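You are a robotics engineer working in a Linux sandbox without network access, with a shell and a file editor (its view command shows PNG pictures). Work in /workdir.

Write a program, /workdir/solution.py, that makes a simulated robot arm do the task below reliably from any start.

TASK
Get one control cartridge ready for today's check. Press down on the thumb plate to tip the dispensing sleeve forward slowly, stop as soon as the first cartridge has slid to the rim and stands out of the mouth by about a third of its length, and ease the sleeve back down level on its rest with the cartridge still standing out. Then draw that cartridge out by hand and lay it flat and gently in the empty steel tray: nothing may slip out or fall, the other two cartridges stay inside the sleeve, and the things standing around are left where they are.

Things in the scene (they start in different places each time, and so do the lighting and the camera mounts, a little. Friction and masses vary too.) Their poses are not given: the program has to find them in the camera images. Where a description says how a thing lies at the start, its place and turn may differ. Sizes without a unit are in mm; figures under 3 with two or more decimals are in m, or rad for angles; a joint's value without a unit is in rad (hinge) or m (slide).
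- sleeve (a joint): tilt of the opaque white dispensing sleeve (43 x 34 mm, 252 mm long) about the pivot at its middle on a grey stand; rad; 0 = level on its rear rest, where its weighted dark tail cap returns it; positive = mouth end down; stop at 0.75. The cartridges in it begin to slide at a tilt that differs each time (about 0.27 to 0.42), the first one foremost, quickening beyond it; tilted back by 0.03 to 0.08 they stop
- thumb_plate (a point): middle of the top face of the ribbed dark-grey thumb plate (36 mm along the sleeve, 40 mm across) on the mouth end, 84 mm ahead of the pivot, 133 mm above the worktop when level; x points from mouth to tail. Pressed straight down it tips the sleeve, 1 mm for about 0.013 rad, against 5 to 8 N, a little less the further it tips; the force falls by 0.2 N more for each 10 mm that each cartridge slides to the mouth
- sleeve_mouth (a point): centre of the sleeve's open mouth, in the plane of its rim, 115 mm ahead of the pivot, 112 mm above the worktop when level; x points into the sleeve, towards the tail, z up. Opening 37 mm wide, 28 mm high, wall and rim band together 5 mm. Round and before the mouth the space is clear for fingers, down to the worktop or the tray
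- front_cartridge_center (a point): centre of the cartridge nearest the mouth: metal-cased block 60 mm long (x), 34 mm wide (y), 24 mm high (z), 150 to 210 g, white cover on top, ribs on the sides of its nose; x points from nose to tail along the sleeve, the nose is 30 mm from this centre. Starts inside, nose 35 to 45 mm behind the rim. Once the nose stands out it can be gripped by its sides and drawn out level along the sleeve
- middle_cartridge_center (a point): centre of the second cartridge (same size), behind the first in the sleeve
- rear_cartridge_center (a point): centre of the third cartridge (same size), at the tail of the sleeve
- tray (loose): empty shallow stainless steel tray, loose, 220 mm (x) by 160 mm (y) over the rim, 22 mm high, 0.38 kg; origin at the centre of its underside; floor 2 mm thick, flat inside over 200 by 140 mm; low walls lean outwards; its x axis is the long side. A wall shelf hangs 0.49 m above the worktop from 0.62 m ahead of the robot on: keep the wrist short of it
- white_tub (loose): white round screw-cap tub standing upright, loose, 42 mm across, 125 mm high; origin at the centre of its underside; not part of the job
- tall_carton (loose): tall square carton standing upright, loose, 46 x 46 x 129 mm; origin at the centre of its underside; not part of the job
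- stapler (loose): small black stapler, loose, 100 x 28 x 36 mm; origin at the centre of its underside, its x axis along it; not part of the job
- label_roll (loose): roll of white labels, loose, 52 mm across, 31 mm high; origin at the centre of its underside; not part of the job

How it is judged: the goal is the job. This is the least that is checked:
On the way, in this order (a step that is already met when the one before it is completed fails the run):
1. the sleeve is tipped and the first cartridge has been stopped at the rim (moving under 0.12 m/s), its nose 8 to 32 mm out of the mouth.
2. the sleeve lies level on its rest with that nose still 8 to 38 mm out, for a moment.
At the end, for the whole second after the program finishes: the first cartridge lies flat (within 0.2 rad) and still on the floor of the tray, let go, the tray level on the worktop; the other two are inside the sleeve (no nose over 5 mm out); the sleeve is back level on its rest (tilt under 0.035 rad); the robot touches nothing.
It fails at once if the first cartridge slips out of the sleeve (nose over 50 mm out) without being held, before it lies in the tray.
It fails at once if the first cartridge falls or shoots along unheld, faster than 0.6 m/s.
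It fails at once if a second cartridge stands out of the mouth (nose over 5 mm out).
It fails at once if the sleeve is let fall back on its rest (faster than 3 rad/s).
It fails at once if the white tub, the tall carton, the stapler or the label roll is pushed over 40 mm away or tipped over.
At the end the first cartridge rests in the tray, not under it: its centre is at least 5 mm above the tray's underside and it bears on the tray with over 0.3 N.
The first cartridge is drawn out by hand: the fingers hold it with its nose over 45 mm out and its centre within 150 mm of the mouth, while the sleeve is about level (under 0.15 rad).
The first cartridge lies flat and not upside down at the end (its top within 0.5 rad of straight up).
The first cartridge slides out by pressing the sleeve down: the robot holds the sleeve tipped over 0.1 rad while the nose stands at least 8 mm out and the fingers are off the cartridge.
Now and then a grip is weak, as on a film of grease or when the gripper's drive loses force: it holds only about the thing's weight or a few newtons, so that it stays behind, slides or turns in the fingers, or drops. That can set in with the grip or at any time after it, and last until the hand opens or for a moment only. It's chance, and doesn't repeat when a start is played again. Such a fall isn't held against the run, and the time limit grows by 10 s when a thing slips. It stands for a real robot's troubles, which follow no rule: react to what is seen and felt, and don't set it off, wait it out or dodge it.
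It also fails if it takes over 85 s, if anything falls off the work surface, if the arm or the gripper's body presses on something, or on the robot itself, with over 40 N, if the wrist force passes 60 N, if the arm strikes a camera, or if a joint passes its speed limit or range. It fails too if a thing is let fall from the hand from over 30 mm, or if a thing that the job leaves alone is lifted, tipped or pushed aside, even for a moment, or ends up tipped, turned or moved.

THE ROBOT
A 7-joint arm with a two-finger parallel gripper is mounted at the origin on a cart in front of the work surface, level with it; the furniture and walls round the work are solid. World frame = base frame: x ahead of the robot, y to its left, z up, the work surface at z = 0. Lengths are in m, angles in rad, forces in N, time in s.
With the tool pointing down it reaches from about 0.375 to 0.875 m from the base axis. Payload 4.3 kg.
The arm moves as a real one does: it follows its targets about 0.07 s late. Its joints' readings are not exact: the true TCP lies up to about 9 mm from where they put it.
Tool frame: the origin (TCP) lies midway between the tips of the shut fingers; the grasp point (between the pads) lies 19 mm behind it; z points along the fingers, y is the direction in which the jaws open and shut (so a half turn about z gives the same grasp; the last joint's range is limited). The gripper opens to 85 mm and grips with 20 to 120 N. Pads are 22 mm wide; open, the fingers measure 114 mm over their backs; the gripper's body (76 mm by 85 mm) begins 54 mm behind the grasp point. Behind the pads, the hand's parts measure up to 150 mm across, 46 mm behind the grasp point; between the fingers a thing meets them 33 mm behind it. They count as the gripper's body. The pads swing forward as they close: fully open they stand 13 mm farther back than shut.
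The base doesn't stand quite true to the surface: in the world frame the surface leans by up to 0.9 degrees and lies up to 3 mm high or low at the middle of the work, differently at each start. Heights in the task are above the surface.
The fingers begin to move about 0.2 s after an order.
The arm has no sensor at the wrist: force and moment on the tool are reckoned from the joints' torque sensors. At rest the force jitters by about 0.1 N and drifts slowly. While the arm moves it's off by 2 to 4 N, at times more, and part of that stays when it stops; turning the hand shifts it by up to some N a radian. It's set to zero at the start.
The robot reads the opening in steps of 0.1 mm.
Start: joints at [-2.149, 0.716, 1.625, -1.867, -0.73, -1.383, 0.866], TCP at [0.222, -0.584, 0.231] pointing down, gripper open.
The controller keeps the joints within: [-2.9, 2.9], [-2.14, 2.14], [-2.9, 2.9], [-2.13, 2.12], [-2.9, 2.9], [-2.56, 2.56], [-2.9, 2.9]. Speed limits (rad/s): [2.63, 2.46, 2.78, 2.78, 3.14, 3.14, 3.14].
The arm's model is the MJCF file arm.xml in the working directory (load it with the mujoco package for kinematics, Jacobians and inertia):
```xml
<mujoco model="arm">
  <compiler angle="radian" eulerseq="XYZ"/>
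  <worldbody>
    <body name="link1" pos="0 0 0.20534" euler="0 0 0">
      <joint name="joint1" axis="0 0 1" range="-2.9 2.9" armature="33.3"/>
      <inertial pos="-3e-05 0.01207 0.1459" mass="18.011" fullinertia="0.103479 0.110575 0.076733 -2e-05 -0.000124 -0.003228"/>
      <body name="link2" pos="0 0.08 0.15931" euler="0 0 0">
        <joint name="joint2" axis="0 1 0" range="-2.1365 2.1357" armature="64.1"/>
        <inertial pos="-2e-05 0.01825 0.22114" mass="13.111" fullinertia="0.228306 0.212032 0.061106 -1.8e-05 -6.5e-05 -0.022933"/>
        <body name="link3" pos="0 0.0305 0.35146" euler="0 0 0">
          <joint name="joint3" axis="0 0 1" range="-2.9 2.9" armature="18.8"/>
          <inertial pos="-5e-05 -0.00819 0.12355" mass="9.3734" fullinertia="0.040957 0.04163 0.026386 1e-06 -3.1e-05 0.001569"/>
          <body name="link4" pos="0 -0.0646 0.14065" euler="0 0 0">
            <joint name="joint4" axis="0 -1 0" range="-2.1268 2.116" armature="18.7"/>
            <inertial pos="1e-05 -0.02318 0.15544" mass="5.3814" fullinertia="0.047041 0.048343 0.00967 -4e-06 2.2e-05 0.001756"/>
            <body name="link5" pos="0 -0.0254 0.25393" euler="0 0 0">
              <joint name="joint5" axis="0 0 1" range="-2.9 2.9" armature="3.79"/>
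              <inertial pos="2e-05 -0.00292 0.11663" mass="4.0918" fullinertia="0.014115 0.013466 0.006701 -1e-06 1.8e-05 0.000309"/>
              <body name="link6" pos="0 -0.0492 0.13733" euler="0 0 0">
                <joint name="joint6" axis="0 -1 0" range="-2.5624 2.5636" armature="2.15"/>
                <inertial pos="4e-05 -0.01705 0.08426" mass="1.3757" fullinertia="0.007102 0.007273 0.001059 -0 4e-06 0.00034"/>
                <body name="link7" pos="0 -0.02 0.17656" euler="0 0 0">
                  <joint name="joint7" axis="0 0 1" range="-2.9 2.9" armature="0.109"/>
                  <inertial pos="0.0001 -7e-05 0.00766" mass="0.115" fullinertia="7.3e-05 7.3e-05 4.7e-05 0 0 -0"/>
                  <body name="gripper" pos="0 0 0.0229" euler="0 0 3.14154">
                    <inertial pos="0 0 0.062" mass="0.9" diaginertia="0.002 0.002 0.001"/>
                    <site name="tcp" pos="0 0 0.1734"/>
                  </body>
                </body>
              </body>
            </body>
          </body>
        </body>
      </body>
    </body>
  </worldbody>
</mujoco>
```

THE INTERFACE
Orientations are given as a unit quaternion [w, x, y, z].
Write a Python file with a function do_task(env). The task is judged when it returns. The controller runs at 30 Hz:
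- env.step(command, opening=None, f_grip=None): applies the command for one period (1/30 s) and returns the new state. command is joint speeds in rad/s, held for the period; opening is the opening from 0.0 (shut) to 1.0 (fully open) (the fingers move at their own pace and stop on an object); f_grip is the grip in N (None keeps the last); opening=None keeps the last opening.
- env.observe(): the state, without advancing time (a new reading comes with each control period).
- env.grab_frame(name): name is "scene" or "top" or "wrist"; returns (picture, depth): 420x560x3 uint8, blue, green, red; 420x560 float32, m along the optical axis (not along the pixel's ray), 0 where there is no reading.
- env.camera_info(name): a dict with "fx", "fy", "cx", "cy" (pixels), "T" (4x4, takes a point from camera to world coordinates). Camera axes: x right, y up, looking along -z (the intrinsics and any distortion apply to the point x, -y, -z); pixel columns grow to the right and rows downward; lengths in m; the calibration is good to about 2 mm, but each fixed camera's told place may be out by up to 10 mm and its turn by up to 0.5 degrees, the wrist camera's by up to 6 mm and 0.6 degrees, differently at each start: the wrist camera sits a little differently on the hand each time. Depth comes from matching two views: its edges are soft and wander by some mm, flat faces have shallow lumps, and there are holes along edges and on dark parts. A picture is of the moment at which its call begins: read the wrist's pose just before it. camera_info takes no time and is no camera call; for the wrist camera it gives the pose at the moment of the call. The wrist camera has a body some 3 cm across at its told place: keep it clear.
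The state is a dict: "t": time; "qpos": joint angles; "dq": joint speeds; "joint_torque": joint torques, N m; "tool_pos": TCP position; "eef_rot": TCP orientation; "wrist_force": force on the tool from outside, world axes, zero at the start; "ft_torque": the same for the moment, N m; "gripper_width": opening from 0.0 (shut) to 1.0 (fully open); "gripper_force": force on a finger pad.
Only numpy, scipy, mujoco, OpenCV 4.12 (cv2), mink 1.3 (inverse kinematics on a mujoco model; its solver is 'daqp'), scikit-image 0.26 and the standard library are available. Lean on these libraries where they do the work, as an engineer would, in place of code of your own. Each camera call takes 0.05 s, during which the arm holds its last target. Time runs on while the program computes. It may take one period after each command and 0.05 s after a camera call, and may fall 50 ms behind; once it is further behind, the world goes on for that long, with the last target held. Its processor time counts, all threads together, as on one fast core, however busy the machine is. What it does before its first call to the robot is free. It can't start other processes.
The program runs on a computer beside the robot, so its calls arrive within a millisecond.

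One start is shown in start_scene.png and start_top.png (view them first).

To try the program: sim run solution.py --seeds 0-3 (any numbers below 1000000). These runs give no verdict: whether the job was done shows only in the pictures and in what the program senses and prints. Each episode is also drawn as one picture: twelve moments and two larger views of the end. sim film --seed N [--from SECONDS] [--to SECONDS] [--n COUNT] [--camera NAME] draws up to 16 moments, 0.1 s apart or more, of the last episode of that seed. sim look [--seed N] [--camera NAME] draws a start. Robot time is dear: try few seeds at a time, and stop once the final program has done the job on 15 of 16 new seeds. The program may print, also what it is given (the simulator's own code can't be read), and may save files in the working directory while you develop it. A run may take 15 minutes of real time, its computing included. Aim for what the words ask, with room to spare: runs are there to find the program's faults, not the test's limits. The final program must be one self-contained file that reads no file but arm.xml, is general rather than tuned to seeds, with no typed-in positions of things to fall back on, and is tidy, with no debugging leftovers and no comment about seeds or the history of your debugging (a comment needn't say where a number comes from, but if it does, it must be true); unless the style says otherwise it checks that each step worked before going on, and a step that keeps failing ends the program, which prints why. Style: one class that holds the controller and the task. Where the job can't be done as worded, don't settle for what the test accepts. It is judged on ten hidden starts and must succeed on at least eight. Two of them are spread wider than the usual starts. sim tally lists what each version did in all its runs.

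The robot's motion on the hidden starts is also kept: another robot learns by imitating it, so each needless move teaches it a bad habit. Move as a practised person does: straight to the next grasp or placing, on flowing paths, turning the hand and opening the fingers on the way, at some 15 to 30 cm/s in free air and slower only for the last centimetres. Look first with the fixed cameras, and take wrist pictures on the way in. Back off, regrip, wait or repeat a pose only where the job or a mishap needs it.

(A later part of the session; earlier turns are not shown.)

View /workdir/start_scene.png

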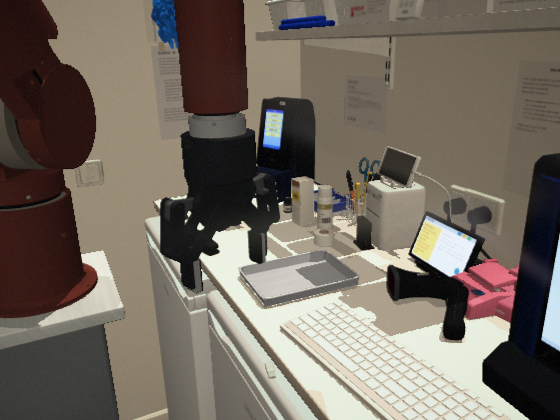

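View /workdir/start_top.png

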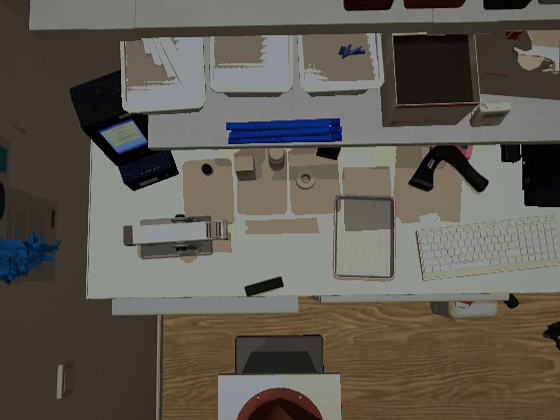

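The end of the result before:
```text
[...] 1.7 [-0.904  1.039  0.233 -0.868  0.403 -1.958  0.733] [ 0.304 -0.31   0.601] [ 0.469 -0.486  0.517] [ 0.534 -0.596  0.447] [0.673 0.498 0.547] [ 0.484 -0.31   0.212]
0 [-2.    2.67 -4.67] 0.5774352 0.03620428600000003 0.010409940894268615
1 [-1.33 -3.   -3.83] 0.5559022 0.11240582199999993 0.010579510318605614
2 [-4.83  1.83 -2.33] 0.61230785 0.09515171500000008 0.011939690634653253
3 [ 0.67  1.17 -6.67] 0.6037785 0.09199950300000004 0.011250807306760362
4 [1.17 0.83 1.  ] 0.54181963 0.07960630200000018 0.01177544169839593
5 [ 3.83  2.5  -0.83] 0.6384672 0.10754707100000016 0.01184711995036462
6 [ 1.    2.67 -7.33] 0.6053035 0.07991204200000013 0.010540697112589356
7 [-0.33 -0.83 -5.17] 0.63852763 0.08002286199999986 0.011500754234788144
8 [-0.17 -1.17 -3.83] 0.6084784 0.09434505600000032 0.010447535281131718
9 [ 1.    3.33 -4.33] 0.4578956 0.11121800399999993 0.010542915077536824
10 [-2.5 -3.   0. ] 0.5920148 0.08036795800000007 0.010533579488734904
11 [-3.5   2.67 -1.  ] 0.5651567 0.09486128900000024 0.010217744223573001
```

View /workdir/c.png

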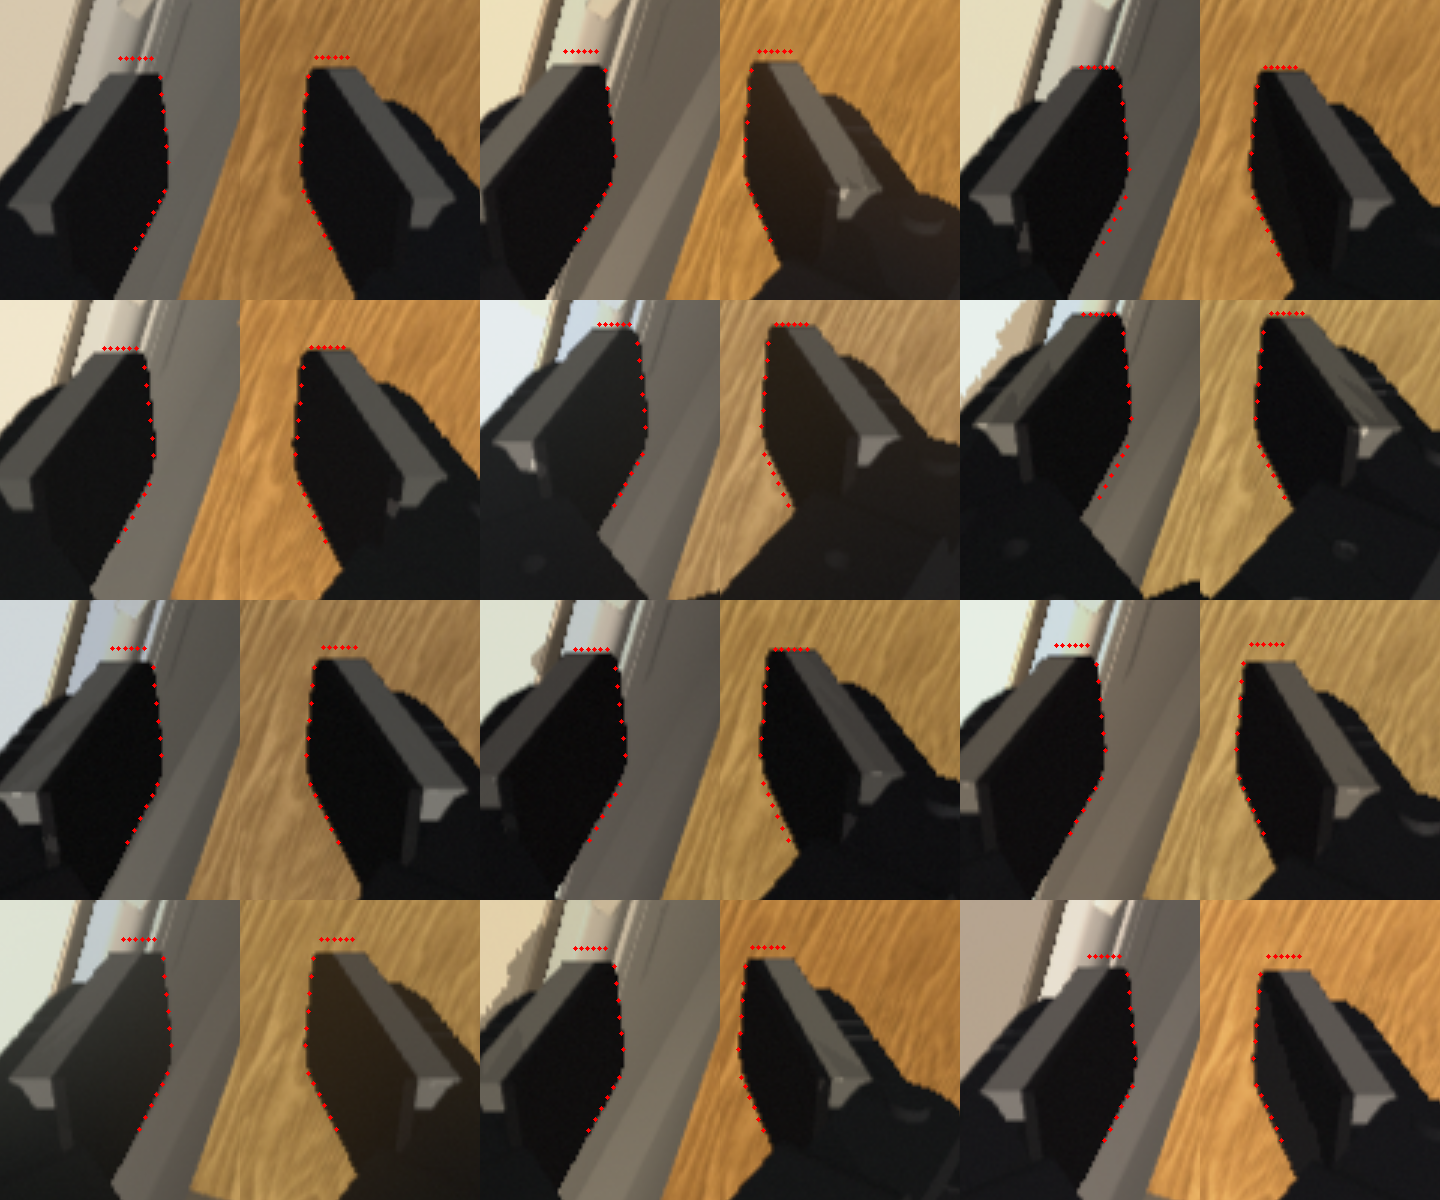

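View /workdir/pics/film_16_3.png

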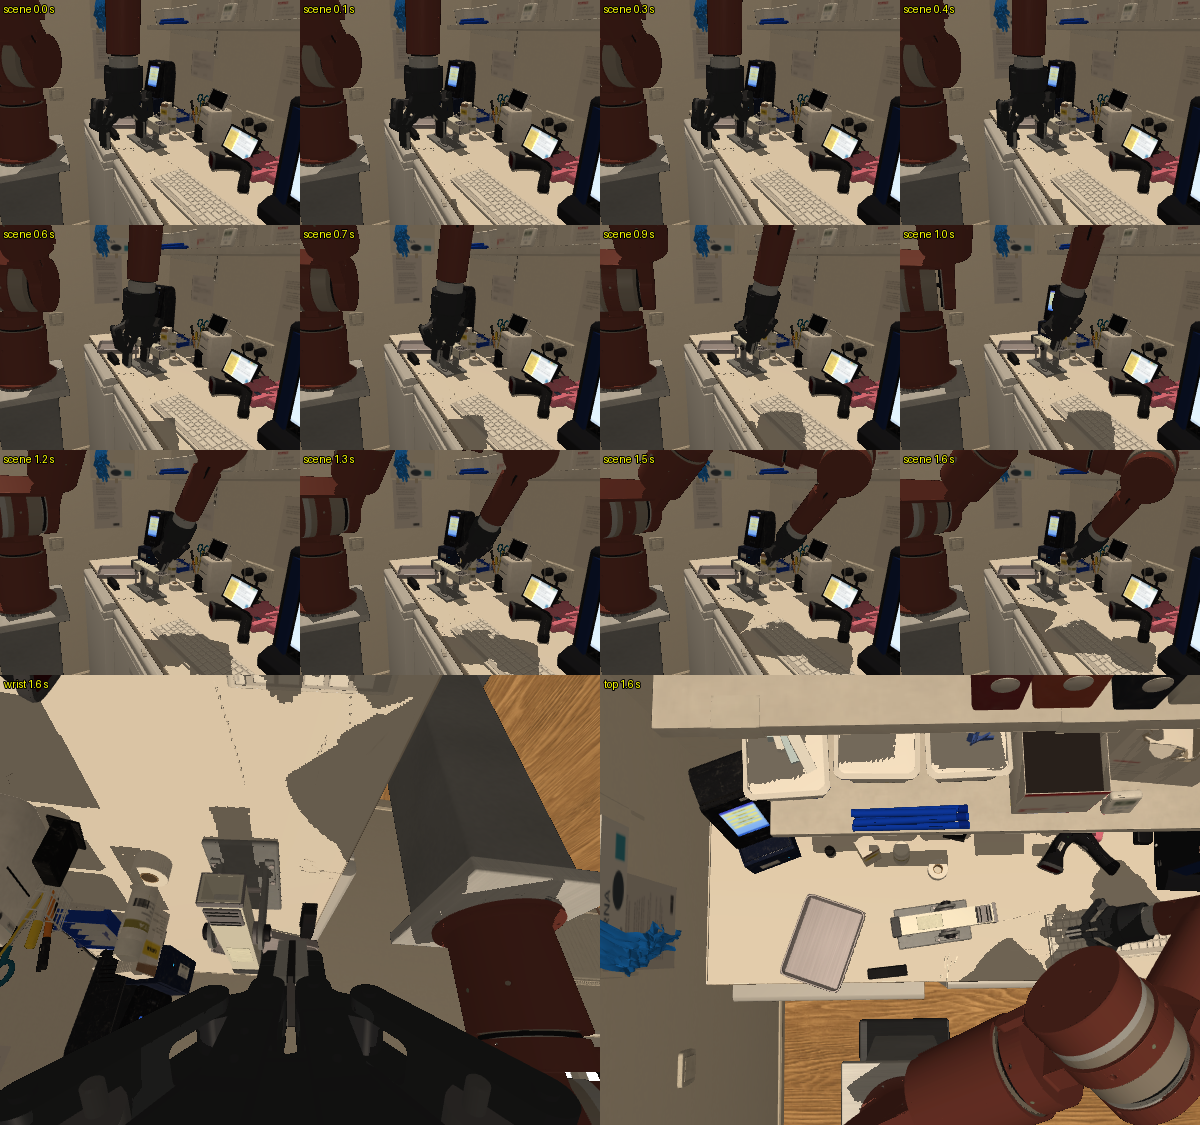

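```bash
cd /workdir; cat > solution.py <<'E'
"""Dispense one cartridge from the tipping sleeve and lay it in the steel tray.

The hand presses the thumb plate leaning far over the mouth, so that the wrist
camera looks into the sleeve and the slide can be braked before the nose shows.

Sleeve frame: origin at the pivot, x towards the mouth, z up.
Cartridge frame: origin at its centre, x towards the nose, z through the cover.
"""
from types import SimpleNamespace

import cv2
import mink
import mujoco
import numpy as np
from scipy import ndimage
from scipy.interpolate import BPoly
from scipy.spatial import cKDTree
from scipy.spatial.transform import Rotation

DT = 1 / 30
SHOT = 0.05                              # duration of a camera call
UP = np.array([0.0, 0.0, 1.0])

# Scene
PIVOT_HEIGHT = 0.112
PLATE = np.array([0.084, 0.0, 0.021])    # thumb plate, sleeve frame
RIM, TAIL = 0.115, -0.137                # ends of the sleeve along its x
RIM_TOP, FLOOR = 0.019, -0.014           # top of the rim band, floor of the bore
SIZE = np.array([0.060, 0.034, 0.024])   # cartridge
TRAY_HALF = np.array([0.110, 0.080])
SHELF_X, SHELF_Z = 0.62, 0.49

# Robot
STROKE = 0.085
PAD_HALF = 0.011
WRIST = 0.373                            # from the TCP back to the wrist's centre
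WRIST_X_MAX = SHELF_X - 0.065
GRIP = 60.0

# Tipping
PRESS_LEAN = 1.15
WATCH_FROM, TILT_MAX = 0.21, 0.55
TIP_RATE = 0.028
NOSE_GOAL, NOSE_MIN = 0.020, 0.013
BRAKE_TILT, BRAKE_TIME = 0.10, 0.10      # how far and how fast the sleeve is tilted back
BRAKE_LAG = 0.19                         # from that order until it acts on the cartridge
BRAKE_EFFECT = 1.05                      # what it takes off the acceleration, m/s^2


def turn(rotvec):
    return Rotation.from_rotvec(rotvec).as_matrix()


def attitude(heading, lean=0.0, roll=0.0):
    """Hand pointing down with its camera towards `heading`, the wrist leaning that way."""
    return turn(heading * UP) @ turn([roll, 0, 0]) @ turn([0, lean, 0]) @ np.diag([1.0, -1.0, -1.0])


def smooth(u):
    u = np.clip(u, 0, 1)
    return u * u * (3 - 2 * u)


class CartridgeTask:
    def __init__(self, env):
        self.env = env
        spec = mujoco.MjSpec.from_file("arm.xml")
        spec.worldbody.add_geom(name="shelf", type=mujoco.mjtGeom.mjGEOM_BOX, size=[0.2, 1.5, 0.1],
                                pos=[SHELF_X + 0.2, 0, SHELF_Z + 0.1])
        spec.body("link6").add_geom(name="wrist", type=mujoco.mjtGeom.mjGEOM_CAPSULE, size=[0.05, 0, 0],
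                                    fromto=[0, -0.035, 0, 0, 0.13, 0])
        model = spec.compile()
        self.arm = mink.Configuration(model)
        self.tool_task = mink.FrameTask("tcp", "site", position_cost=1.0, orientation_cost=0.15)
        self.elbow_task = mink.PostureTask(model, cost=[0, 0, 0.004, 0, 0, 0, 0], gain=0.15)
        self.limits = [
            mink.ConfigurationLimit(model, gain=0.2, min_distance_from_limits=0.03),
            mink.VelocityLimit(model, {f"joint{i}": 1.7 for i in range(1, 8)}),
            mink.CollisionAvoidanceLimit(model, [(["wrist"], ["shelf"])], gain=0.25 * DT,
                                         minimum_distance_from_collisions=0.012,
                                         collision_detection_distance=0.1)]

        self.state = env.observe()
        self.home = self.state["qpos"].copy()
        self.arm.update(self.home)
        self.pos, self.rot = self.tool_pose()        # commanded pose of the TCP
        self.vel = np.zeros(3)
        self.mount_error = np.zeros(3)               # of the wrist camera, tool frame
        self.pivot = self.heading = self.tray = self.tray_heading = self.obstacles = None

    # ---------------------------------------------------------------- motion

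    def tool_pose(self):
        rot = Rotation.from_quat(self.state["eef_rot"], scalar_first=True).as_matrix()
        return self.state["tool_pos"].copy(), rot

    def solve(self, arm, pos, rot):
        """Advance the model `arm` one period towards a TCP pose; returns the joint speeds."""
        # The elbow swings out as far as reach allows, which keeps the wrist housing along the shelf.
        x, y, _ = pos - WRIST * rot[:, 2]
        posture = self.home.copy()
        posture[2] = np.clip(min(0.2 - 1.9 * np.arctan2(y, x), 10 * (np.hypot(x, y) - 0.46)),
                             -0.3, self.home[2])
        self.elbow_task.set_target(posture)
        self.tool_task.set_target(mink.SE3.from_rotation_and_translation(mink.SO3.from_matrix(rot), pos))
        speeds = mink.solve_ik(arm, [self.tool_task, self.elbow_task], DT, "daqp",
                               damping=1e-5, limits=self.limits)
        arm.integrate_inplace(speeds, DT)
        return speeds

    def step(self, pos, rot=None, width=None, grip=None):
        self.vel = (pos - self.pos) / DT
        self.pos, self.rot = pos, self.rot if rot is None else rot
        speeds = self.solve(self.arm, self.pos, self.rot)
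        self.state = self.env.step(speeds, None if width is None else width / STROKE, grip)

    def move(self, points, rot=None, speed=0.28, end_speed=0.0, width=None, until=None):
        """Follow the Bezier curve through control `points`, carrying on from the present velocity.

        Returns False if `until` came true on the way."""
        accel, turn_rate = 0.55, 0.7
        start_speed = np.linalg.norm(self.vel)
        lead = [self.pos + 0.12 * self.vel] if start_speed > 0.01 else []
        curve = BPoly(np.array([self.pos, *lead, *points])[:, None], [0, 1])(np.linspace(0, 1, 300))
        along = np.r_[0, np.cumsum(np.linalg.norm(np.diff(curve, axis=0), axis=1) + 1e-9)]
        first = self.rot
        swing = Rotation.from_matrix((first if rot is None else rot) @ first.T).as_rotvec()
        ramps = np.sqrt(np.minimum(start_speed ** 2 + 2 * accel * along,
                                   end_speed ** 2 + 2 * accel * (along[-1] - along)))
        while True:
            pace = np.minimum(speed, ramps)
            times = np.r_[0, np.cumsum(2 * np.diff(along) / (pace[1:] + pace[:-1]))]
            if times[-1] * turn_rate >= np.linalg.norm(swing * [1, 1, 0.7]):
                break
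            speed *= 0.95
        count = int(np.ceil(times[-1] / DT))
        for u in np.arange(1, count + 1) / count:
            self.step(np.array([np.interp(u * times[-1], times, axis) for axis in curve.T]),
                      turn(smooth(u) * swing) @ first, width)
            if until is not None and until():
                return False
        return True

    def width(self):
        return self.state["gripper_width"] * STROKE

    def set_fingers(self, width, grip=None):
        """Order an opening and wait until the fingers have stopped."""
        widths = []
        while len(widths) < 10 or (np.ptp(widths[-3:]) > 0.0003 and len(widths) < 60):
            self.step(self.pos, width=width, grip=grip)
            widths.append(self.width())

    def touch_down(self, travel):
        """Sink until the load bears on something; False if nothing is met within `travel`."""
        lowest = self.pos[2] - travel
        forces = [self.state["wrist_force"][2]]
        while self.pos[2] > lowest:
            self.step(self.pos - 0.008 * DT * UP)
            forces.append(self.state["wrist_force"][2])
            if forces[-1] > np.median(forces[-15:]) + 2.5:
                self.step(self.pos + 0.0006 * UP)
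                return True
        return False

    def clearance(self, pos, rot, width):
        """Least distance from the hand, taken as a set of balls, to the things on the worktop."""
        balls = [[0.071, 0.005, -0.144, 0.025], [0, 0, -0.095, 0.045], [0, 0, -0.14, 0.045]]
        for side in (-1, 1):
            balls += [[0, side * (width / 2 + 0.004), -0.012, 0.012],
                      [0, side * (width / 2 + 0.016), -0.050, 0.018], [0, side * 0.052, -0.085, 0.016]]
        balls = np.array(balls)
        return np.min(self.obstacles.query(pos + balls[:, :3] @ rot.T)[0] - balls[:, 3])

    # ------------------------------------------------------------ perception

    def look(self, name):
        self.state = self.env.observe()
        tool_pos, tool_rot = self.tool_pose()
        info = self.env.camera_info(name)
        colour, depth = self.env.grab_frame(name)
        pos = info["T"][:3, 3] - (tool_rot @ self.mount_error if name == "wrist" else 0)
        return SimpleNamespace(info=info, pos=pos, rot=info["T"][:3, :3], colour=colour, depth=depth,
                               tool_pos=tool_pos, tool_rot=tool_rot, time=self.state["t"])

    @staticmethod
    def cloud(view, window=np.s_[:, :]):
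        """World points of the pixels in `window`, NaN where there is no depth."""
        k, depth = view.info, view.depth[window]
        rows = np.arange(view.depth.shape[0])[window[0], None]
        cols = np.arange(view.depth.shape[1])[window[1]]
        depth = np.where(depth > 0, depth, np.nan)
        local = np.stack([(cols - k["cx"]) / k["fx"] * depth, (k["cy"] - rows) / k["fy"] * depth, -depth], -1)
        return local @ view.rot.T + view.pos

    @staticmethod
    def brightness(view, points):
        """Log brightness at which an (m, n, 3) array of world points is seen."""
        k, local = view.info, ((points - view.pos) @ view.rot).astype(np.float32)
        cols = np.float32(k["cx"]) - np.float32(k["fx"]) * local[..., 0] / local[..., 2]
        rows = np.float32(k["cy"]) + np.float32(k["fy"]) * local[..., 1] / local[..., 2]
        grey = cv2.cvtColor(view.colour, cv2.COLOR_BGR2GRAY).astype(np.float32)
        return np.log(cv2.remap(grey, cols, rows, cv2.INTER_LINEAR) + 10)

    def calibrate_wrist_camera(self):
        """Find the camera's offset on the hand from the outline of the two open pads."""
        view = self.look("wrist")
        edges = [([0.0092, 0.050, -0.013], [0.0092, 0.043, -0.013], [1, 0, 0]),
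                 ([0.011, 0.043, -0.013], [-0.011, 0.043, -0.013], [0, -1, 0]),
                 ([-0.011, 0.043, -0.013], [-0.011, 0.043, -0.033], [0, -1, 0])]
        outline = np.vstack([np.linspace(a, b, 7)[1:-1] * [1, s, 1] for a, b, _ in edges for s in (1, -1)])
        outward = np.vstack([np.tile(n, (5, 1)) * [1, s, 1] for _, _, n in edges for s in (1, -1)])
        best = np.zeros(3)
        for span, gap in ((0.009, 0.0012), (0.002, 0.0005)):
            shifts = best + np.mgrid[-1:1:13j, -1:1:13j, -1:1:13j].reshape(3, -1).T * span
            points = view.tool_pos + (outline + shifts[:, None]) @ view.tool_rot.T
            across = gap * outward @ view.tool_rot.T
            contrast = np.tanh(self.brightness(view, points + across) - self.brightness(view, points - across))
            best = shifts[contrast.mean(1).argmax()]
        self.mount_error = best

    def survey(self):
        """Find the worktop, the sleeve, the tray and what stands around with the top camera."""
        view = self.look("top")
        points = self.cloud(view)
        bench = (points[..., 0] > 0.25) & (np.hypot(points[..., 0], points[..., 1]) < 1.0)
        low = points[bench & (abs(points[..., 2]) < 0.04)][::5]
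        basis = np.c_[low[:, :2], np.ones(len(low))]
        plane = np.array([0, 0, np.median(low[:, 2])])
        for tolerance in (0.012, 0.008, 0.006, 0.006):
            near = abs(basis @ plane - low[:, 2]) < tolerance
            plane = np.linalg.lstsq(basis[near], low[near, 2], rcond=None)[0]
        height = points[..., 2] - points[..., :2] @ plane[:2] - plane[2]
        relief = np.dstack([points[..., :2], height])
        self.find_sleeve(view, points, bench & (abs(height - PIVOT_HEIGHT - RIM_TOP) < 0.02))
        self.find_tray(relief[bench & (abs(height) < 0.04)])
        return relief[ndimage.binary_erosion(bench & (height > 0.009) & (height < 0.16))]

    def find_sleeve(self, view, points, mask):
        """The sleeve is the long bar at its height; its dark and light bands tell which end is which."""
        x = np.arange(TAIL + 0.003, RIM - 0.001, 0.002)
        pattern = 1 - 1.3 * (x < -RIM) - 1.0 * (abs(x - PLATE[0]) < 0.018) - 0.6 * (x > RIM - 0.008)
        labels, _ = ndimage.label(mask)
        best = 0.6
        for label in np.flatnonzero(np.bincount(labels.ravel()) > 600)[1:]:
            bar = points[labels == label]
            centre = bar.mean(0)
            axis = np.r_[np.linalg.eigh(np.cov(bar[:, :2].T))[1][:, 1], 0]
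            if not 0.19 < np.ptp(bar @ axis) < 0.32:
                continue
            for ahead in (axis, -axis):
                shifts = np.arange(-0.03, 0.05, 0.002)
                seen = self.brightness(view, centre + (shifts[:, None] + x)[..., None] * ahead)
                match = np.corrcoef(pattern, seen)[0, 1:]
                if match.max() > best:
                    best = match.max()
                    self.pivot = np.r_[(centre + shifts[match.argmax()] * ahead)[:2], PIVOT_HEIGHT]
                    self.heading = np.arctan2(ahead[1], ahead[0])
        if self.pivot is None:
            raise RuntimeError("the sleeve is not to be seen")

    def find_tray(self, relief):
        """Match a ridge the shape of the tray's rim, low on both sides, against the height map."""
        cell = 0.004
        corner = relief[:, :2].min(0) - 0.05
        index = tuple(np.rint((relief[:, :2] - corner) / cell).astype(int).T)
        total, count = np.zeros((2, index[0].max() + 12, index[1].max() + 12), np.float32)
        np.add.at(total, index, np.clip(relief[:, 2], -0.004, 0.014))
        np.add.at(count, index, 1)
        heights = total / np.maximum(count, 1)
        grid = np.moveaxis(np.mgrid[-40:41, -40:41], 0, -1) * cell
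        best = 0.003
        for heading in np.linspace(-np.pi / 2, np.pi / 2, 36, endpoint=False):
            outside = (abs(grid @ turn(heading * UP)[:2, :2]) - TRAY_HALF).max(-1)
            zones = [(abs(outside + 0.003) < 0.004, 1.0), (abs(outside - 0.012) < 0.004, -0.3),
                     (abs(outside + 0.020) < 0.005, -0.3), (outside < -0.025, -0.4)]
            kernel = sum(weight * zone / zone.sum() for zone, weight in zones).astype(np.float32)
            score = cv2.filter2D(heights, -1, kernel, borderType=cv2.BORDER_CONSTANT)
            if score.max() > best:
                best = score.max()
                self.tray = np.r_[corner + cell * np.array(np.unravel_index(score.argmax(), score.shape)), 0]
                self.tray_heading = heading
        if self.tray is None:
            raise RuntimeError("the tray is not to be seen")

    def axes(self, tilt=0.0):
        return turn(self.heading * UP) @ turn([0, tilt, 0])

    def refine_sleeve(self, view):
        """Fit the level sleeve's pose to its top face in a wrist picture."""
        points = self.cloud(view, np.s_[40:380, 170:390]).reshape(-1, 3)
        points = points[((points - view.tool_pos) @ view.tool_rot[:, 2] > 0.004)
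                        & (abs(points[:, 2] - self.pivot[2] - RIM_TOP) < 0.022)]
        for _ in range(2):
            x, y, z = ((points - self.pivot) @ self.axes()).T
            plate = (abs(x - PLATE[0]) < 0.013) & (abs(y) < 0.04)
            if plate.sum() < 50:
                raise RuntimeError("the thumb plate is not where it should be with the sleeve level")
            rise = np.percentile(z[plate], 55) - PLATE[2]
            top = (abs(z - rise - RIM_TOP) < 0.0045) & (abs(y) < 0.055) & (x < RIM + 0.04)
            middles = []
            for at in np.r_[-0.11:-0.04:0.01, 0.035:0.14:0.01]:
                band = y[top & (abs(x - at) < 0.005)]
                if len(band) > 25:
                    right, left = np.percentile(band, [2, 98])
                    if 0.035 < left - right < 0.05:
                        middles.append((at, (left + right) / 2))
            if len(middles) < 4:
                raise RuntimeError("the sleeve's sides are not to be seen")
            slope, offset = np.polyfit(*np.transpose(middles), 1)
            rim = np.percentile(x[top & (abs(y - offset - slope * x) < 0.015)], 99.5)
            mouth = self.pivot + self.axes() @ [rim - 0.0004, offset + slope * rim, rise]
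            self.heading += np.arctan(slope)
            self.pivot = mouth - RIM * self.axes()[:, 0]

    def read_mouth(self, view, tilt):
        """The sleeve's tilt (near `tilt`) and how far the nose is out of the mouth (None if hidden)."""
        points = (self.cloud(view, np.s_[60:300, 200:350]).reshape(-1, 3) - self.pivot) @ self.axes()
        points = points[(abs(points[:, 1]) < 0.012) & (points[:, 0] > 0.04) & (points[:, 2] > -0.085)]
        x, _, z = (points @ turn([0, tilt, 0])).T
        band = (abs(x - RIM + 0.0045) < 0.0025) & (abs(z - RIM_TOP) < 0.012)
        if band.sum() < 15:
            raise RuntimeError("the sleeve's rim is not where it should be")
        band &= z > np.percentile(z[band], 90) - 0.003
        tilt -= (np.median(z[band]) - RIM_TOP) / (RIM - 0.0045)
        x, _, z = (points @ turn([0, tilt, 0])).T
        bore = np.sort(x[(z > FLOOR + 0.0025) & (z < 0.006) & (x < RIM + SIZE[0])])
        crowd = np.searchsorted(bore, bore + 0.0025) - np.arange(len(bore))
        if len(bore) == 0 or crowd.max() < 70:
            return tilt, None
        return tilt, bore[crowd.argmax() + crowd.max() // 2] - RIM

    def read_hand(self, view):
        """Centre and axes of the held cartridge in the tool frame, from its profile between the pads."""
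        local = (self.cloud(view, np.s_[120:380, 235:310:2]).reshape(-1, 3) - view.tool_pos) @ view.tool_rot
        local = local[(abs(local[:, 1]) < 0.009) & (abs(local[:, 2]) < 0.04) & (abs(local[:, 0]) < 0.045)]
        if len(local) < 150:
            return None
        fits = []
        for droop in np.arange(-0.5, 1.9, 0.02):
            axes = np.diag([1.0, -1.0, -1.0]) @ turn([0, -droop, 0])
            x, _, z = (local @ axes).T
            nose, top = np.percentile([x, z], 95, axis=1) - 0.0004
            misfit = np.min(np.abs([x - nose, z - top, z - top + SIZE[2]]), axis=0)
            fits.append((np.minimum(misfit, 0.004).mean(), axes @ [nose - SIZE[0] / 2, 0, top - SIZE[2] / 2], axes))
        return min(fits, key=lambda fit: fit[0])[1:]

    # --------------------------------------------------------------- tipping

    def press_attitude(self):
        """Lean the hand as nearly along the sleeve as reach, the shelf and the things around allow."""
        def cost(skew):
            rot = attitude(self.heading + skew, PRESS_LEAN)
            wrist = self.press_point(0.3, rot) - WRIST * rot[:, 2]
            reach = np.hypot(*wrist[:2])
            room = min(self.clearance(self.press_point(tilt, rot), rot, 0) for tilt in (0, 0.45))
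            faults = [wrist[0] - WRIST_X_MAX + 0.015, 0.47 - reach, reach - 0.85, 0.015 - room]
            return abs(skew) + 30 * np.maximum(faults, 0).sum()
        return attitude(self.heading + min(np.linspace(-0.5, 0.5, 41), key=cost), PRESS_LEAN)

    def press_point(self, tilt, rot):
        """TCP position that puts the fingertips' lower edge on the thumb plate at `tilt`."""
        return self.pivot + self.axes(tilt) @ PLATE - (PAD_HALF - 0.002) * rot[:, 0]

    def press(self, tilt):
        self.step(self.press_point(tilt, self.rot))

    def sweep(self, start, end, rate):
        for tilt in np.linspace(start, end, int(abs(end - start) / (rate * DT)) + 2)[1:]:
            self.press(tilt)

    @staticmethod
    def time_to_brake(track, now):
        """From (time, nose) samples: the nose's speed, and how long the brake can still wait."""
        times, noses = np.transpose([sample for sample in track if sample[0] > track[-1][0] - 0.33])
        times = times - now
        # Two weak priors keep the fit determined while there are fewer than three samples.
        rows = np.vstack([np.c_[np.ones(len(times)), times, times ** 2 / 2], [0, 0.001, 0], [0, 0, 0.002]])
        nose, speed, accel = np.linalg.lstsq(rows, np.r_[noses, 0, 0.002 * 0.17], rcond=None)[0]
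        accel = np.clip(accel, -0.1, 0.6)
        waits = np.arange(0, 0.2, 0.002)
        run = waits + BRAKE_LAG
        stops = nose + speed * run + accel * run ** 2 / 2 + (speed + accel * run) ** 2 / (2 * (BRAKE_EFFECT - accel))
        return speed, waits[np.argmax(stops >= NOSE_GOAL)] if stops.max() >= NOSE_GOAL else np.inf

    def slide_out(self, tilt):
        """Tip until the cartridge slides, hold, and tilt back so that it stops at the goal.

        Returns the commanded tilt and the nose's place after the stop."""
        track, speed, wait, error = [], 0.0, np.inf, 0.0
        while wait > SHOT and tilt + error < TILT_MAX:
            if speed < 0.012:
                tilt += np.interp(tilt + error, [WATCH_FROM, WATCH_FROM + 0.04], [3, 1]) * TIP_RATE * (DT + SHOT)
                self.press(tilt)
            view = self.look("wrist")
            seen, nose = self.read_mouth(view, tilt + error)
            error = seen - tilt
            if abs(error) > 0.12:
                raise RuntimeError("the sleeve does not follow the fingers")
            if nose is None:
                speed = 0.0
            else:
                track.append((view.time, nose))
                speed, wait = self.time_to_brake(track, self.env.observe()["t"])
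        wait = wait if wait <= SHOT else 0.0
        for time in np.arange(DT, wait + BRAKE_TIME + DT, DT):
            self.press(tilt - BRAKE_TILT * np.clip((time - wait) / BRAKE_TIME, 0, 1))
        tilt -= BRAKE_TILT
        self.sweep(tilt, tilt - 0.01, 0.03)
        tilt -= 0.01
        return tilt, self.read_mouth(self.look("wrist"), tilt + error)[1]

    def dispense(self):
        """Press the sleeve down until the first cartridge stands out, and ease it back level."""
        rot, ahead = self.press_attitude(), self.axes()[:, 0]
        hover = self.press_point(0, rot) + 0.045 * UP + 0.035 * ahead
        self.move([hover + 0.03 * UP + 0.06 * ahead, hover], rot, end_speed=0.07, width=0.0)
        self.refine_sleeve(self.look("wrist"))
        above = self.press_point(-0.06, rot)
        self.move([above + 0.015 * UP, above], speed=0.1, end_speed=0.017)
        tilt, resume = -0.06, WATCH_FROM
        for _ in range(3):
            self.sweep(tilt, resume, 0.2)
            tilt, nose = self.slide_out(resume)
            resume = tilt + 0.05
            if nose is None or nose >= NOSE_MIN:
                break
        self.sweep(tilt, -0.05, 0.28)
        if nose is None or nose < NOSE_MIN:
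            raise RuntimeError("the cartridge does not slide out of the sleeve")

    # --------------------------------------------------- drawing and placing

    def grasp_attitude(self):
        """Upright, or tipped just enough to keep the wrist short of the shelf while drawing."""
        ahead, left, _ = self.axes().T
        excess = max((self.pivot + (RIM + out) * ahead)[0] for out in (0.015, 0.065)) - WRIST_X_MAX
        slant = max(excess, 0) / WRIST
        lean = np.clip(-4 * slant * ahead[0], -0.12, 0.12)
        return attitude(self.heading, lean, np.clip((slant + lean * ahead[0]) * left[0], -0.09, 0.09))

    def dropped(self):
        return self.width() < SIZE[2] - 0.006

    def draw_out(self):
        """Grip the nose by its sides and draw the cartridge out level; False if it stays behind."""
        rot = self.grasp_attitude()
        hover = self.pivot + self.axes() @ [RIM + 0.02, 0, 0.045]
        self.move([np.r_[self.pos[:2], hover[2] + 0.012], hover + 0.012 * UP, hover], rot,
                  speed=0.15, end_speed=0.03, width=0.06)
        view = self.look("wrist")
        self.refine_sleeve(view)
        tilt, nose = self.read_mouth(view, 0.0)
        if abs(tilt) > 0.035 or nose is None or nose < 0.008:
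            raise RuntimeError("no cartridge stands out of a level sleeve")
        ahead = self.axes()[:, 0]
        out = max(PAD_HALF + 0.0035 + 0.028 * max(rot[:, 2] @ ahead, 0), nose - 0.015)
        grasp = self.pivot + self.axes() @ [RIM + out, 0, FLOOR + 0.003]
        self.move([grasp + 0.03 * UP, grasp], self.grasp_attitude(), speed=0.1, width=0.052)
        self.set_fingers(0.0, GRIP)
        if abs(self.width() - SIZE[1]) > 0.004:
            return False
        clear = grasp + (SIZE[0] - nose + 0.006) * ahead + 0.001 * UP
        return self.move([clear], speed=0.07, end_speed=0.05, until=self.dropped)

    def carry(self):
        ahead = self.axes()[:, 0]
        above = self.tray + 0.024 * ahead + 0.045 * UP
        if (above - self.pivot) @ ahead > RIM + 0.05:
            path = [np.r_[above[:2], self.pos[2]], above]
        else:
            path = [self.pos + 0.03 * ahead + 0.01 * UP, self.pos + 0.03 * ahead + 0.12 * UP, np.r_[self.pos[:2], 0.2],
                    np.r_[above[:2], 0.2], np.r_[above[:2], 0.24], above]
        self.move(path, end_speed=0.05, until=self.dropped)
        view = self.look("wrist")
        centre, axes = self.read_hand(view)
        points = self.cloud(view, np.s_[::4, ::4]).reshape(-1, 3) - self.tray
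        floor = np.median(points[(np.hypot(points[:, 0], points[:, 1]) < 0.06) & (abs(points[:, 2]) < 0.02), 2])
        goal = self.tray + (floor + SIZE[2] / 2 + 0.004) * UP - self.rot @ centre
        self.move([goal], speed=0.08, end_speed=0.008)
        print("hand", centre, Rotation.from_matrix(self.rot @ axes).as_euler("ZYX"), floor, self.touch_down(0.01), self.pos - goal)
        self.set_fingers(0.052)
        self.move([self.pos + 0.08 * UP], speed=0.2)
        self.look("wrist")

    def run(self):
        things = self.survey()
        self.calibrate_wrist_camera()
        local = (things - self.pivot) @ self.axes()
        self.obstacles = cKDTree(things[(abs(local[:, 1]) > 0.055) | (abs(local[:, 0]) > 0.15)])
        first_guess = self.pivot.copy()
        self.dispense()
        self.draw_out()
        self.tray += self.pivot - first_guess
        self.carry()


def do_task(env):
    try:
        CartridgeTask(env).run()
    except RuntimeError as reason:
        print(f"Stopped: {reason}")
E
cat > devtail.py <<'E'

import pickle, copy
np.set_printoptions(precision=4,suppress=True,linewidth=200)
class Dev(CartridgeTask):
    def __init__(s,env): s.log=[];s.views=[];s.track=[];super().__init__(env)
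    def step(s,*a,**k):
        super().step(*a,**k); s.log.append(dict(s.state,cmd=s.pos,qc=s.arm.q,ik=s.tool_task.compute_error(s.arm),shelf=mujoco.mj_geomDistance(s.arm.model,s.arm.data,0,1,1.,None)))
    def look(s,n):
        v=super().look(n)
        if not s.views or v.time-s.last>.2 or v.time<.5: s.views.append(v)
        s.last=v.time; return v
    def read_mouth(s,v,t):
        r=super().read_mouth(v,t); s.track.append((v.time,r[0],np.nan if r[1] is None else r[1]))
        if t==0: print('level: t %.1f tilt %.3f nose'%(v.time,r[0]),r[1])
        return r
    def slide_out(s,t):
        n=len(s.track);r=super().slide_out(t); T=np.array(s.track[n:]); print('slide: t %.1f tilterr %.3f max tilt %.3f last noses'%(T[-1,0],T[6,1]-t,T[:,1].max()),(T[-9:,2]*1e3).round(1)); return r
    def refine_sleeve(s,v):
        p,h=s.pivot+RIM*s.axes()[:,0],s.heading; super().refine_sleeve(v); print('refine',s.pivot,(s.pivot+RIM*s.axes()[:,0]-p)*1e3,'yaw %.3f d %.3f'%(s.heading+np.pi/2,s.heading-h))
def do_task(env):
    s=Dev(env)
    try: s.run()
    except RuntimeError as e: print('Stopped:',e)
    finally:
        tag="%d"%(abs(s.views[0].info['T'][0,3])*1e7%1e5); g=lambda k:np.array([l[k] for l in s.log])
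        pickle.dump(dict(log=s.log,views=s.views[:30],track=s.track,pivot=s.pivot,heading=s.heading,tray=s.tray),open(f'd/r{tag}.pkl','wb'))
        print('tag',tag,'mount',s.mount_error*1e3,'ik',abs(g('ik')).max(0),'shelf %.3f'%g('shelf').min())
E
cat > off.py <<'E'
import pickle,numpy as np,cv2,time,mujoco,itertools,sys
from solution import *
from v import grid
np.set_printoptions(precision=3,suppress=True,linewidth=200)
class E:
    def __init__(s,i): s.d=pickle.load(open(f'd/s{i}.pkl','rb'))
    def observe(s):return s.d['s']
    def camera_info(s,n):return s.d[n][2]
    def grab_frame(s,n):return s.d[n][:2]
    def step(s,v,*a): s.v=v;return s.d['s']
class K(CartridgeTask):
    def step(s,*a,**k):
        super().step(*a,**k);e=s.tool_task.compute_error(s.arm);s.L.append([np.linalg.norm(e[:3]),np.linalg.norm(e[3:]),-mujoco.mj_geomDistance(s.arm.model,s.arm.data,0,1,1.,None),abs(s.env.v).max()])
if __name__=="__main__":
  ims=[]
  for i in range(12):
    s=K(E(i));t=time.process_time();s.survey();t1=time.process_time();s.calibrate_wrist_camera();print(i,s.pivot,round(s.heading+np.pi/2,2),s.tray,s.mount_error*1e3,round(t1-t,2),round(time.process_time()-t1,2))
    v=s.look('top');im=v.colour.copy();k=v.info
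    def px(X):c=(X-v.pos)@v.rot;return np.c_[k['cx']-k['fx']*c[:,0]/c[:,2],k['cy']+k['fy']*c[:,1]/c[:,2]].round().astype('i4')
    cv2.polylines(im,[px(s.tray+np.array([[.11,.08,.02],[-.11,.08,.02],[-.11,-.08,.02],[.11,-.08,.02]])@turn(s.tray_heading*UP).T)],True,(0,0,255));cv2.polylines(im,[px(s.pivot+np.array([[0,0,.02],PLATE])@s.axes().T)],False,(0,0,255));ims.append(im[130:320,70:470])
  cv2.imwrite('a.png',grid(ims,4))
  for x,y,yaw in itertools.product((.41,.49,.56),(-.35,-.2,.05,.2),(-.2,0,.3)):
    s=K(E(0));s.heading=yaw-np.pi/2;a=s.axes()[:,0];s.pivot=np.array([x,y,.112])-RIM*a;s.obstacles=cKDTree([[9,9,9]]);o=[]
    def rep(): o.append(np.max(s.L,0));s.L=[]
    s.L=[];R=s.press_attitude();h=s.press_point(0,R)+.045*UP+.035*a;s.move([h+.03*UP+.06*a,h],R);s.move([s.press_point(0,R)]);s.sweep(0,.45,.5);s.sweep(.45,0,.5);rep();q=s.arm.q
    h=s.pivot+s.axes()@[RIM+.02,0,.045];s.move([np.r_[s.pos[:2],h[2]+.012],h+.012*UP,h],s.grasp_attitude());rep();s.move([h-.056*UP]);s.move([s.pos+.045*a]);rep()
    print(x,y,yaw,'skew %.2f'%(np.arctan2(R[1,0],R[0,0])-s.heading),*o,q[[2,3,5]],s.arm.q[[2,3]])
E
python off.py; python -c "
import mink,inspect;print(inspect.getsource(mink.CollisionAvoidanceLimit.compute_qp_inequalities))"
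```

View /workdir/a.png

```text
0 [0.504 0.166 0.112] -0.1 [ 0.5   -0.125  0.   ] [-3.333  2.667 -3.   ] 0.15 0.01
1 [ 0.529 -0.227  0.112] 0.28 [0.5   0.316 0.   ] [-2.333 -3.333 -2.167] 0.13 0.01
2 [0.495 0.289 0.112] -0.06 [ 0.5  -0.08  0.  ] [-4.167  1.5   -0.667] 0.12 0.01
3 [ 0.502 -0.12   0.112] 0.14 [0.456 0.198 0.   ] [ 0.667  1.167 -4.   ] 0.12 0.01
4 [0.547 0.149 0.112] -0.09 [ 0.484 -0.076  0.   ] [1.5   0.833 3.333] 0.12 0.01
5 [ 0.531 -0.223  0.112] 0.01 [0.496 0.234 0.   ] [4.5   2.333 1.167] 0.12 0.01
6 [0.537 0.192 0.112] 0.06 [ 0.501 -0.15   0.   ] [ 0.     2.667 -6.   ] 0.12 0.01
7 [ 0.475 -0.13   0.112] -0.0 [0.5   0.288 0.   ] [ 0.    -0.833 -2.667] 0.13 0.01
8 [0.452 0.192 0.112] 0.19 [ 0.496 -0.146  0.   ] [-1.167 -1.167 -2.333] 0.12 0.01
9 [ 0.505 -0.05   0.112] 0.21 [0.512 0.271 0.   ] [ 0.     3.333 -3.   ] 0.12 0.01
10 [0.555 0.166 0.112] -0.03 [ 0.488 -0.151  0.   ] [-3.5 -3.   1. ] 0.12 0.01
11 [ 0.424 -0.187  0.112] 0.03 [0.448 0.194 0.   ] [-4.833  2.333  0.667] 0.12 0.01
0.41 -0.35 -0.2 skew 0.00 [ 0.    0.   -0.2   0.63] [ 0.001  0.001 -0.158  1.272] [ 0.     0.    -0.155  0.586] [ 1.632 -1.55  -1.674] [ 0.998 -2.051]
0.41 -0.35 0 skew 0.00 [ 0.     0.001 -0.139  0.772] [ 0.001  0.001 -0.153  1.429] [ 0.     0.    -0.154  0.593] [ 1.631 -1.406 -1.88 ] [ 1.06  -2.037]
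0.41 -0.35 0.3 skew 0.00 [ 0.     0.001 -0.042  0.976] [ 0.001  0.002 -0.07   1.7  ] [ 0.     0.    -0.141  0.59 ] [ 1.628 -1.225 -2.157] [ 1.132 -2.02 ]
0.41 -0.2 -0.2 skew 0.00 [ 0.     0.    -0.208  0.532] [ 0.001  0.001 -0.121  1.531] [ 0.     0.    -0.114  0.494] [ 1.529 -1.958 -1.246] [ 0.106 -2.034]
0.41 -0.2 0 skew 0.00 [ 0.     0.    -0.151  0.509] [ 0.001  0.017 -0.117  1.7  ] [ 0.     0.    -0.11   0.524] [ 1.636 -1.852 -1.496] [ 0.175 -2.029]
0.41 -0.2 0.3 skew 0.00 [ 0.     0.    -0.06   0.556] [ 0.003  0.046 -0.091  1.7  ] [ 0.     0.    -0.103  0.568] [ 1.633 -1.681 -1.776] [ 0.266 -2.021]
0.41 0.05 -0.2 skew 0.15 [ 0.     0.    -0.075  0.772] [ 0.     0.001 -0.05   1.488] [ 0.     0.    -0.147  0.427] [ 0.152 -1.915 -1.264] [-0.297 -2.093]
0.41 0.05 0 skew 0.00 [ 0.     0.    -0.065  0.698] [ 0.     0.001 -0.04   1.231] [ 0.     0.    -0.134  0.422] [ 0.245 -1.921 -1.237] [-0.289 -2.062]
0.41 0.05 0.3 skew 0.00 [ 0.     0.    -0.029  0.575] [ 0.     0.001 -0.019  1.507] [ 0.     0.    -0.12   0.415] [ 0.986 -1.96  -1.15 ] [-0.259 -2.024]
0.41 0.2 -0.2 skew 0.32 [ 0.     0.001 -0.027  0.788] [ 0.     0.004 -0.02   1.7  ] [ 0.     0.    -0.16   0.401] [ 0.098 -1.9   -1.24 ] [-0.308 -2.031]
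0.41 0.2 0 skew 0.15 [ 0.     0.001 -0.019  0.771] [ 0.001  0.02  -0.018  1.7  ] [ 0.     0.    -0.156  0.397] [ 0.12  -1.903 -1.235] [-0.302 -2.002]
0.41 0.2 0.3 skew 0.00 [ 0.     0.    -0.012  0.73 ] [ 0.01   0.104 -0.013  1.7  ] [ 0.     0.    -0.139  0.389] [ 0.505 -1.92  -1.113] [-0.291 -1.956]
0.49 -0.35 -0.2 skew 0.00 [ 0.     0.001 -0.13   0.744] [ 0.     0.    -0.08   0.625] [ 0.     0.    -0.079  0.36 ] [ 1.631 -1.383 -1.688] [ 1.474 -1.971]
0.49 -0.35 0 skew 0.00 [ 0.     0.001 -0.064  0.895] [ 0.     0.    -0.073  0.721] [ 0.     0.    -0.075  0.345] [ 1.629 -1.196 -1.922] [ 1.462 -1.936]
0.49 -0.35 0.3 skew -0.13 [ 0.     0.001 -0.013  1.069] [ 0.     0.    -0.023  0.853] [ 0.     0.    -0.058  0.38 ] [ 1.628 -1.045 -2.116] [ 1.439 -1.892]
0.49 -0.2 -0.2 skew 0.00 [ 0.     0.    -0.142  0.537] [ 0.     0.001 -0.082  1.121] [ 0.     0.    -0.081  0.498] [ 1.635 -1.831 -1.302] [ 0.786 -2.074]
0.49 -0.2 0 skew 0.00 [ 0.     0.    -0.08   0.493] [ 0.     0.001 -0.077  1.266] [ 0.     0.    -0.077  0.548] [ 1.634 -1.673 -1.529] [ 0.86  -2.061]
0.49 -0.2 0.3 skew -0.13 [ 0.     0.    -0.023  0.521] [ 0.     0.001 -0.041  1.13 ] [ 0.     0.    -0.058  0.554] [ 1.633 -1.552 -1.715] [ 0.952 -2.041]
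0.49 0.05 -0.2 skew 0.00 [ 0.     0.    -0.051  0.685] [ 0.     0.006 -0.02   1.7  ] [ 0.     0.    -0.081  0.411] [ 0.376 -1.902 -1.099] [ 0.125 -2.04 ]
0.49 0.05 0 skew 0.00 [ 0.     0.    -0.034  0.562] [ 0.     0.001 -0.016  1.114] [ 0.     0.    -0.076  0.406] [ 0.952 -1.933 -0.975] [ 0.169 -2.021]
0.49 0.05 0.3 skew -0.13 [ 0.     0.    -0.012  0.508] [0.049 0.411 0.03  1.7  ] [0.004 0.09  0.009 1.7  ] [ 1.053 -1.856 -1.107] [-0.111 -1.863]
0.49 0.2 -0.2 skew 0.10 [ 0.     0.    -0.017  0.75 ] [ 0.006  0.093 -0.014  1.7  ] [ 0.     0.    -0.081  0.365] [ 0.143 -1.888 -1.142] [-0.316 -1.824]
0.49 0.2 0 skew 0.00 [ 0.     0.001 -0.012  0.92 ] [ 0.013  0.184 -0.012  1.7  ] [ 0.     0.    -0.078  0.373] [ 0.425 -1.895 -1.027] [-0.323 -1.788]
0.49 0.2 0.3 skew -0.13 [ 0.     0.001 -0.012  1.014] [0.053 0.459 0.032 1.7  ] [ 0.001  0.002 -0.002  1.7  ] [ 0.579 -1.821 -1.068] [-0.499 -1.673]
0.56 -0.35 -0.2 skew 0.00 [ 0.     0.    -0.065  0.815] [ 0.     0.001 -0.013  0.572] [ 0.     0.    -0.012  0.279] [ 1.63  -1.192 -1.73 ] [ 1.363 -1.781]
0.56 -0.35 0 skew -0.07 [ 0.     0.    -0.019  0.943] [ 0.     0.002 -0.012  0.708] [ 0.     0.001 -0.012  0.273] [ 1.628 -1.046 -1.896] [ 1.334 -1.749]
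0.56 -0.35 0.3 skew -0.35 [ 0.     0.001 -0.013  1.004] [ 0.     0.002 -0.013  0.996] [ 0.     0.001 -0.013  0.374] [ 1.629 -1.041 -1.924] [ 1.257 -1.792]
0.56 -0.2 -0.2 skew 0.00 [ 0.     0.    -0.079  0.517] [ 0.     0.002 -0.013  1.051] [ 0.     0.001 -0.012  0.349] [ 1.634 -1.67  -1.335] [ 0.973 -1.948]
0.56 -0.2 0 skew -0.07 [ 0.     0.    -0.038  0.487] [ 0.     0.002 -0.012  1.24 ] [ 0.     0.001 -0.012  0.353] [ 1.633 -1.56  -1.489] [ 0.944 -1.915]
0.56 -0.2 0.3 skew -0.35 [ 0.     0.    -0.027  0.493] [ 0.001  0.009 -0.014  1.7  ] [ 0.     0.002 -0.012  0.54 ] [ 1.633 -1.557 -1.516] [ 0.777 -1.913]
0.56 0.05 -0.2 skew 0.00 [ 0.     0.    -0.025  0.538] [ 0.001  0.006 -0.012  1.7  ] [ 0.     0.    -0.012  0.364] [ 1.005 -1.916 -0.81 ] [ 0.167 -1.864]
0.56 0.05 0 skew -0.07 [ 0.     0.    -0.012  0.499] [0.059 0.482 0.05  1.7  ] [0.034 0.129 0.05  1.7  ] [ 1.071 -1.853 -0.914] [-0.126 -1.725]
0.56 0.05 0.3 skew -0.35 [ 0.     0.    -0.012  0.482] [0.06  0.475 0.042 1.7  ] [0.016 0.17  0.039 1.7  ] [ 1.078 -1.857 -0.933] [-0.194 -1.713]
0.56 0.2 -0.2 skew 0.00 [ 0.     0.001 -0.012  1.085] [ 0.024  0.334 -0.008  1.7  ] [ 0.     0.    -0.015  0.538] [ 0.503 -1.88  -0.886] [-0.342 -1.627]
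0.56 0.2 0 skew -0.07 [ 0.     0.    -0.012  0.942] [0.071 0.544 0.03  1.7  ] [0.042 0.163 0.042 1.7  ] [ 0.595 -1.817 -0.921] [-0.515 -1.541]
0.56 0.2 0.3 skew -0.35 [ 0.     0.    -0.012  1.009] [0.072 0.543 0.026 1.7  ] [ 0.009  0.136 -0.003  1.7  ] [ 0.602 -1.822 -0.932] [-0.509 -1.532]
    def compute_qp_inequalities(
        self,
        configuration: Configuration,
        dt: float,
    ) -> Constraint:
        model = self.model
        data = configuration.data
        upper_bound = np.full((self.max_num_contacts,), np.inf)
        coefficient_matrix = np.zeros((self.max_num_contacts, model.nv))
        fromto = self._fromto
        normal = self._normal
        jac1 = self._jac1
        jac2 = self._jac2
        distmax = self.collision_detection_distance
        min_dist = self.minimum_distance_from_collisions
        gain = self.gain
        relaxation = self.bound_relaxation
        if self.broadphase and self.max_num_contacts >= self.broadphase_min_pairs:
            indices = self._broadphase_survivors(data)
        else:
            indices = range(self.max_num_contacts)
        for idx in indices:
            geom1_id, geom2_id = self.geom_id_pairs[idx]
            dist = mujoco.mj_geomDistance(
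                model, data, geom1_id, geom2_id, distmax, fromto
            )
            if abs(dist - distmax) < 1e-12:
                continue
            row = compute_contact_normal_jacobian(
                model, data, geom1_id, geom2_id, fromto, normal, jac1, jac2
            )
            if dist > min_dist:
                upper_bound[idx] = (gain * (dist - min_dist) / dt) + relaxation
            else:
                upper_bound[idx] = relaxation
            sign = -1.0 if dist >= 0 else 1.0
            coefficient_matrix[idx] = sign * row
        return Constraint(G=coefficient_matrix, h=upper_bound)
```

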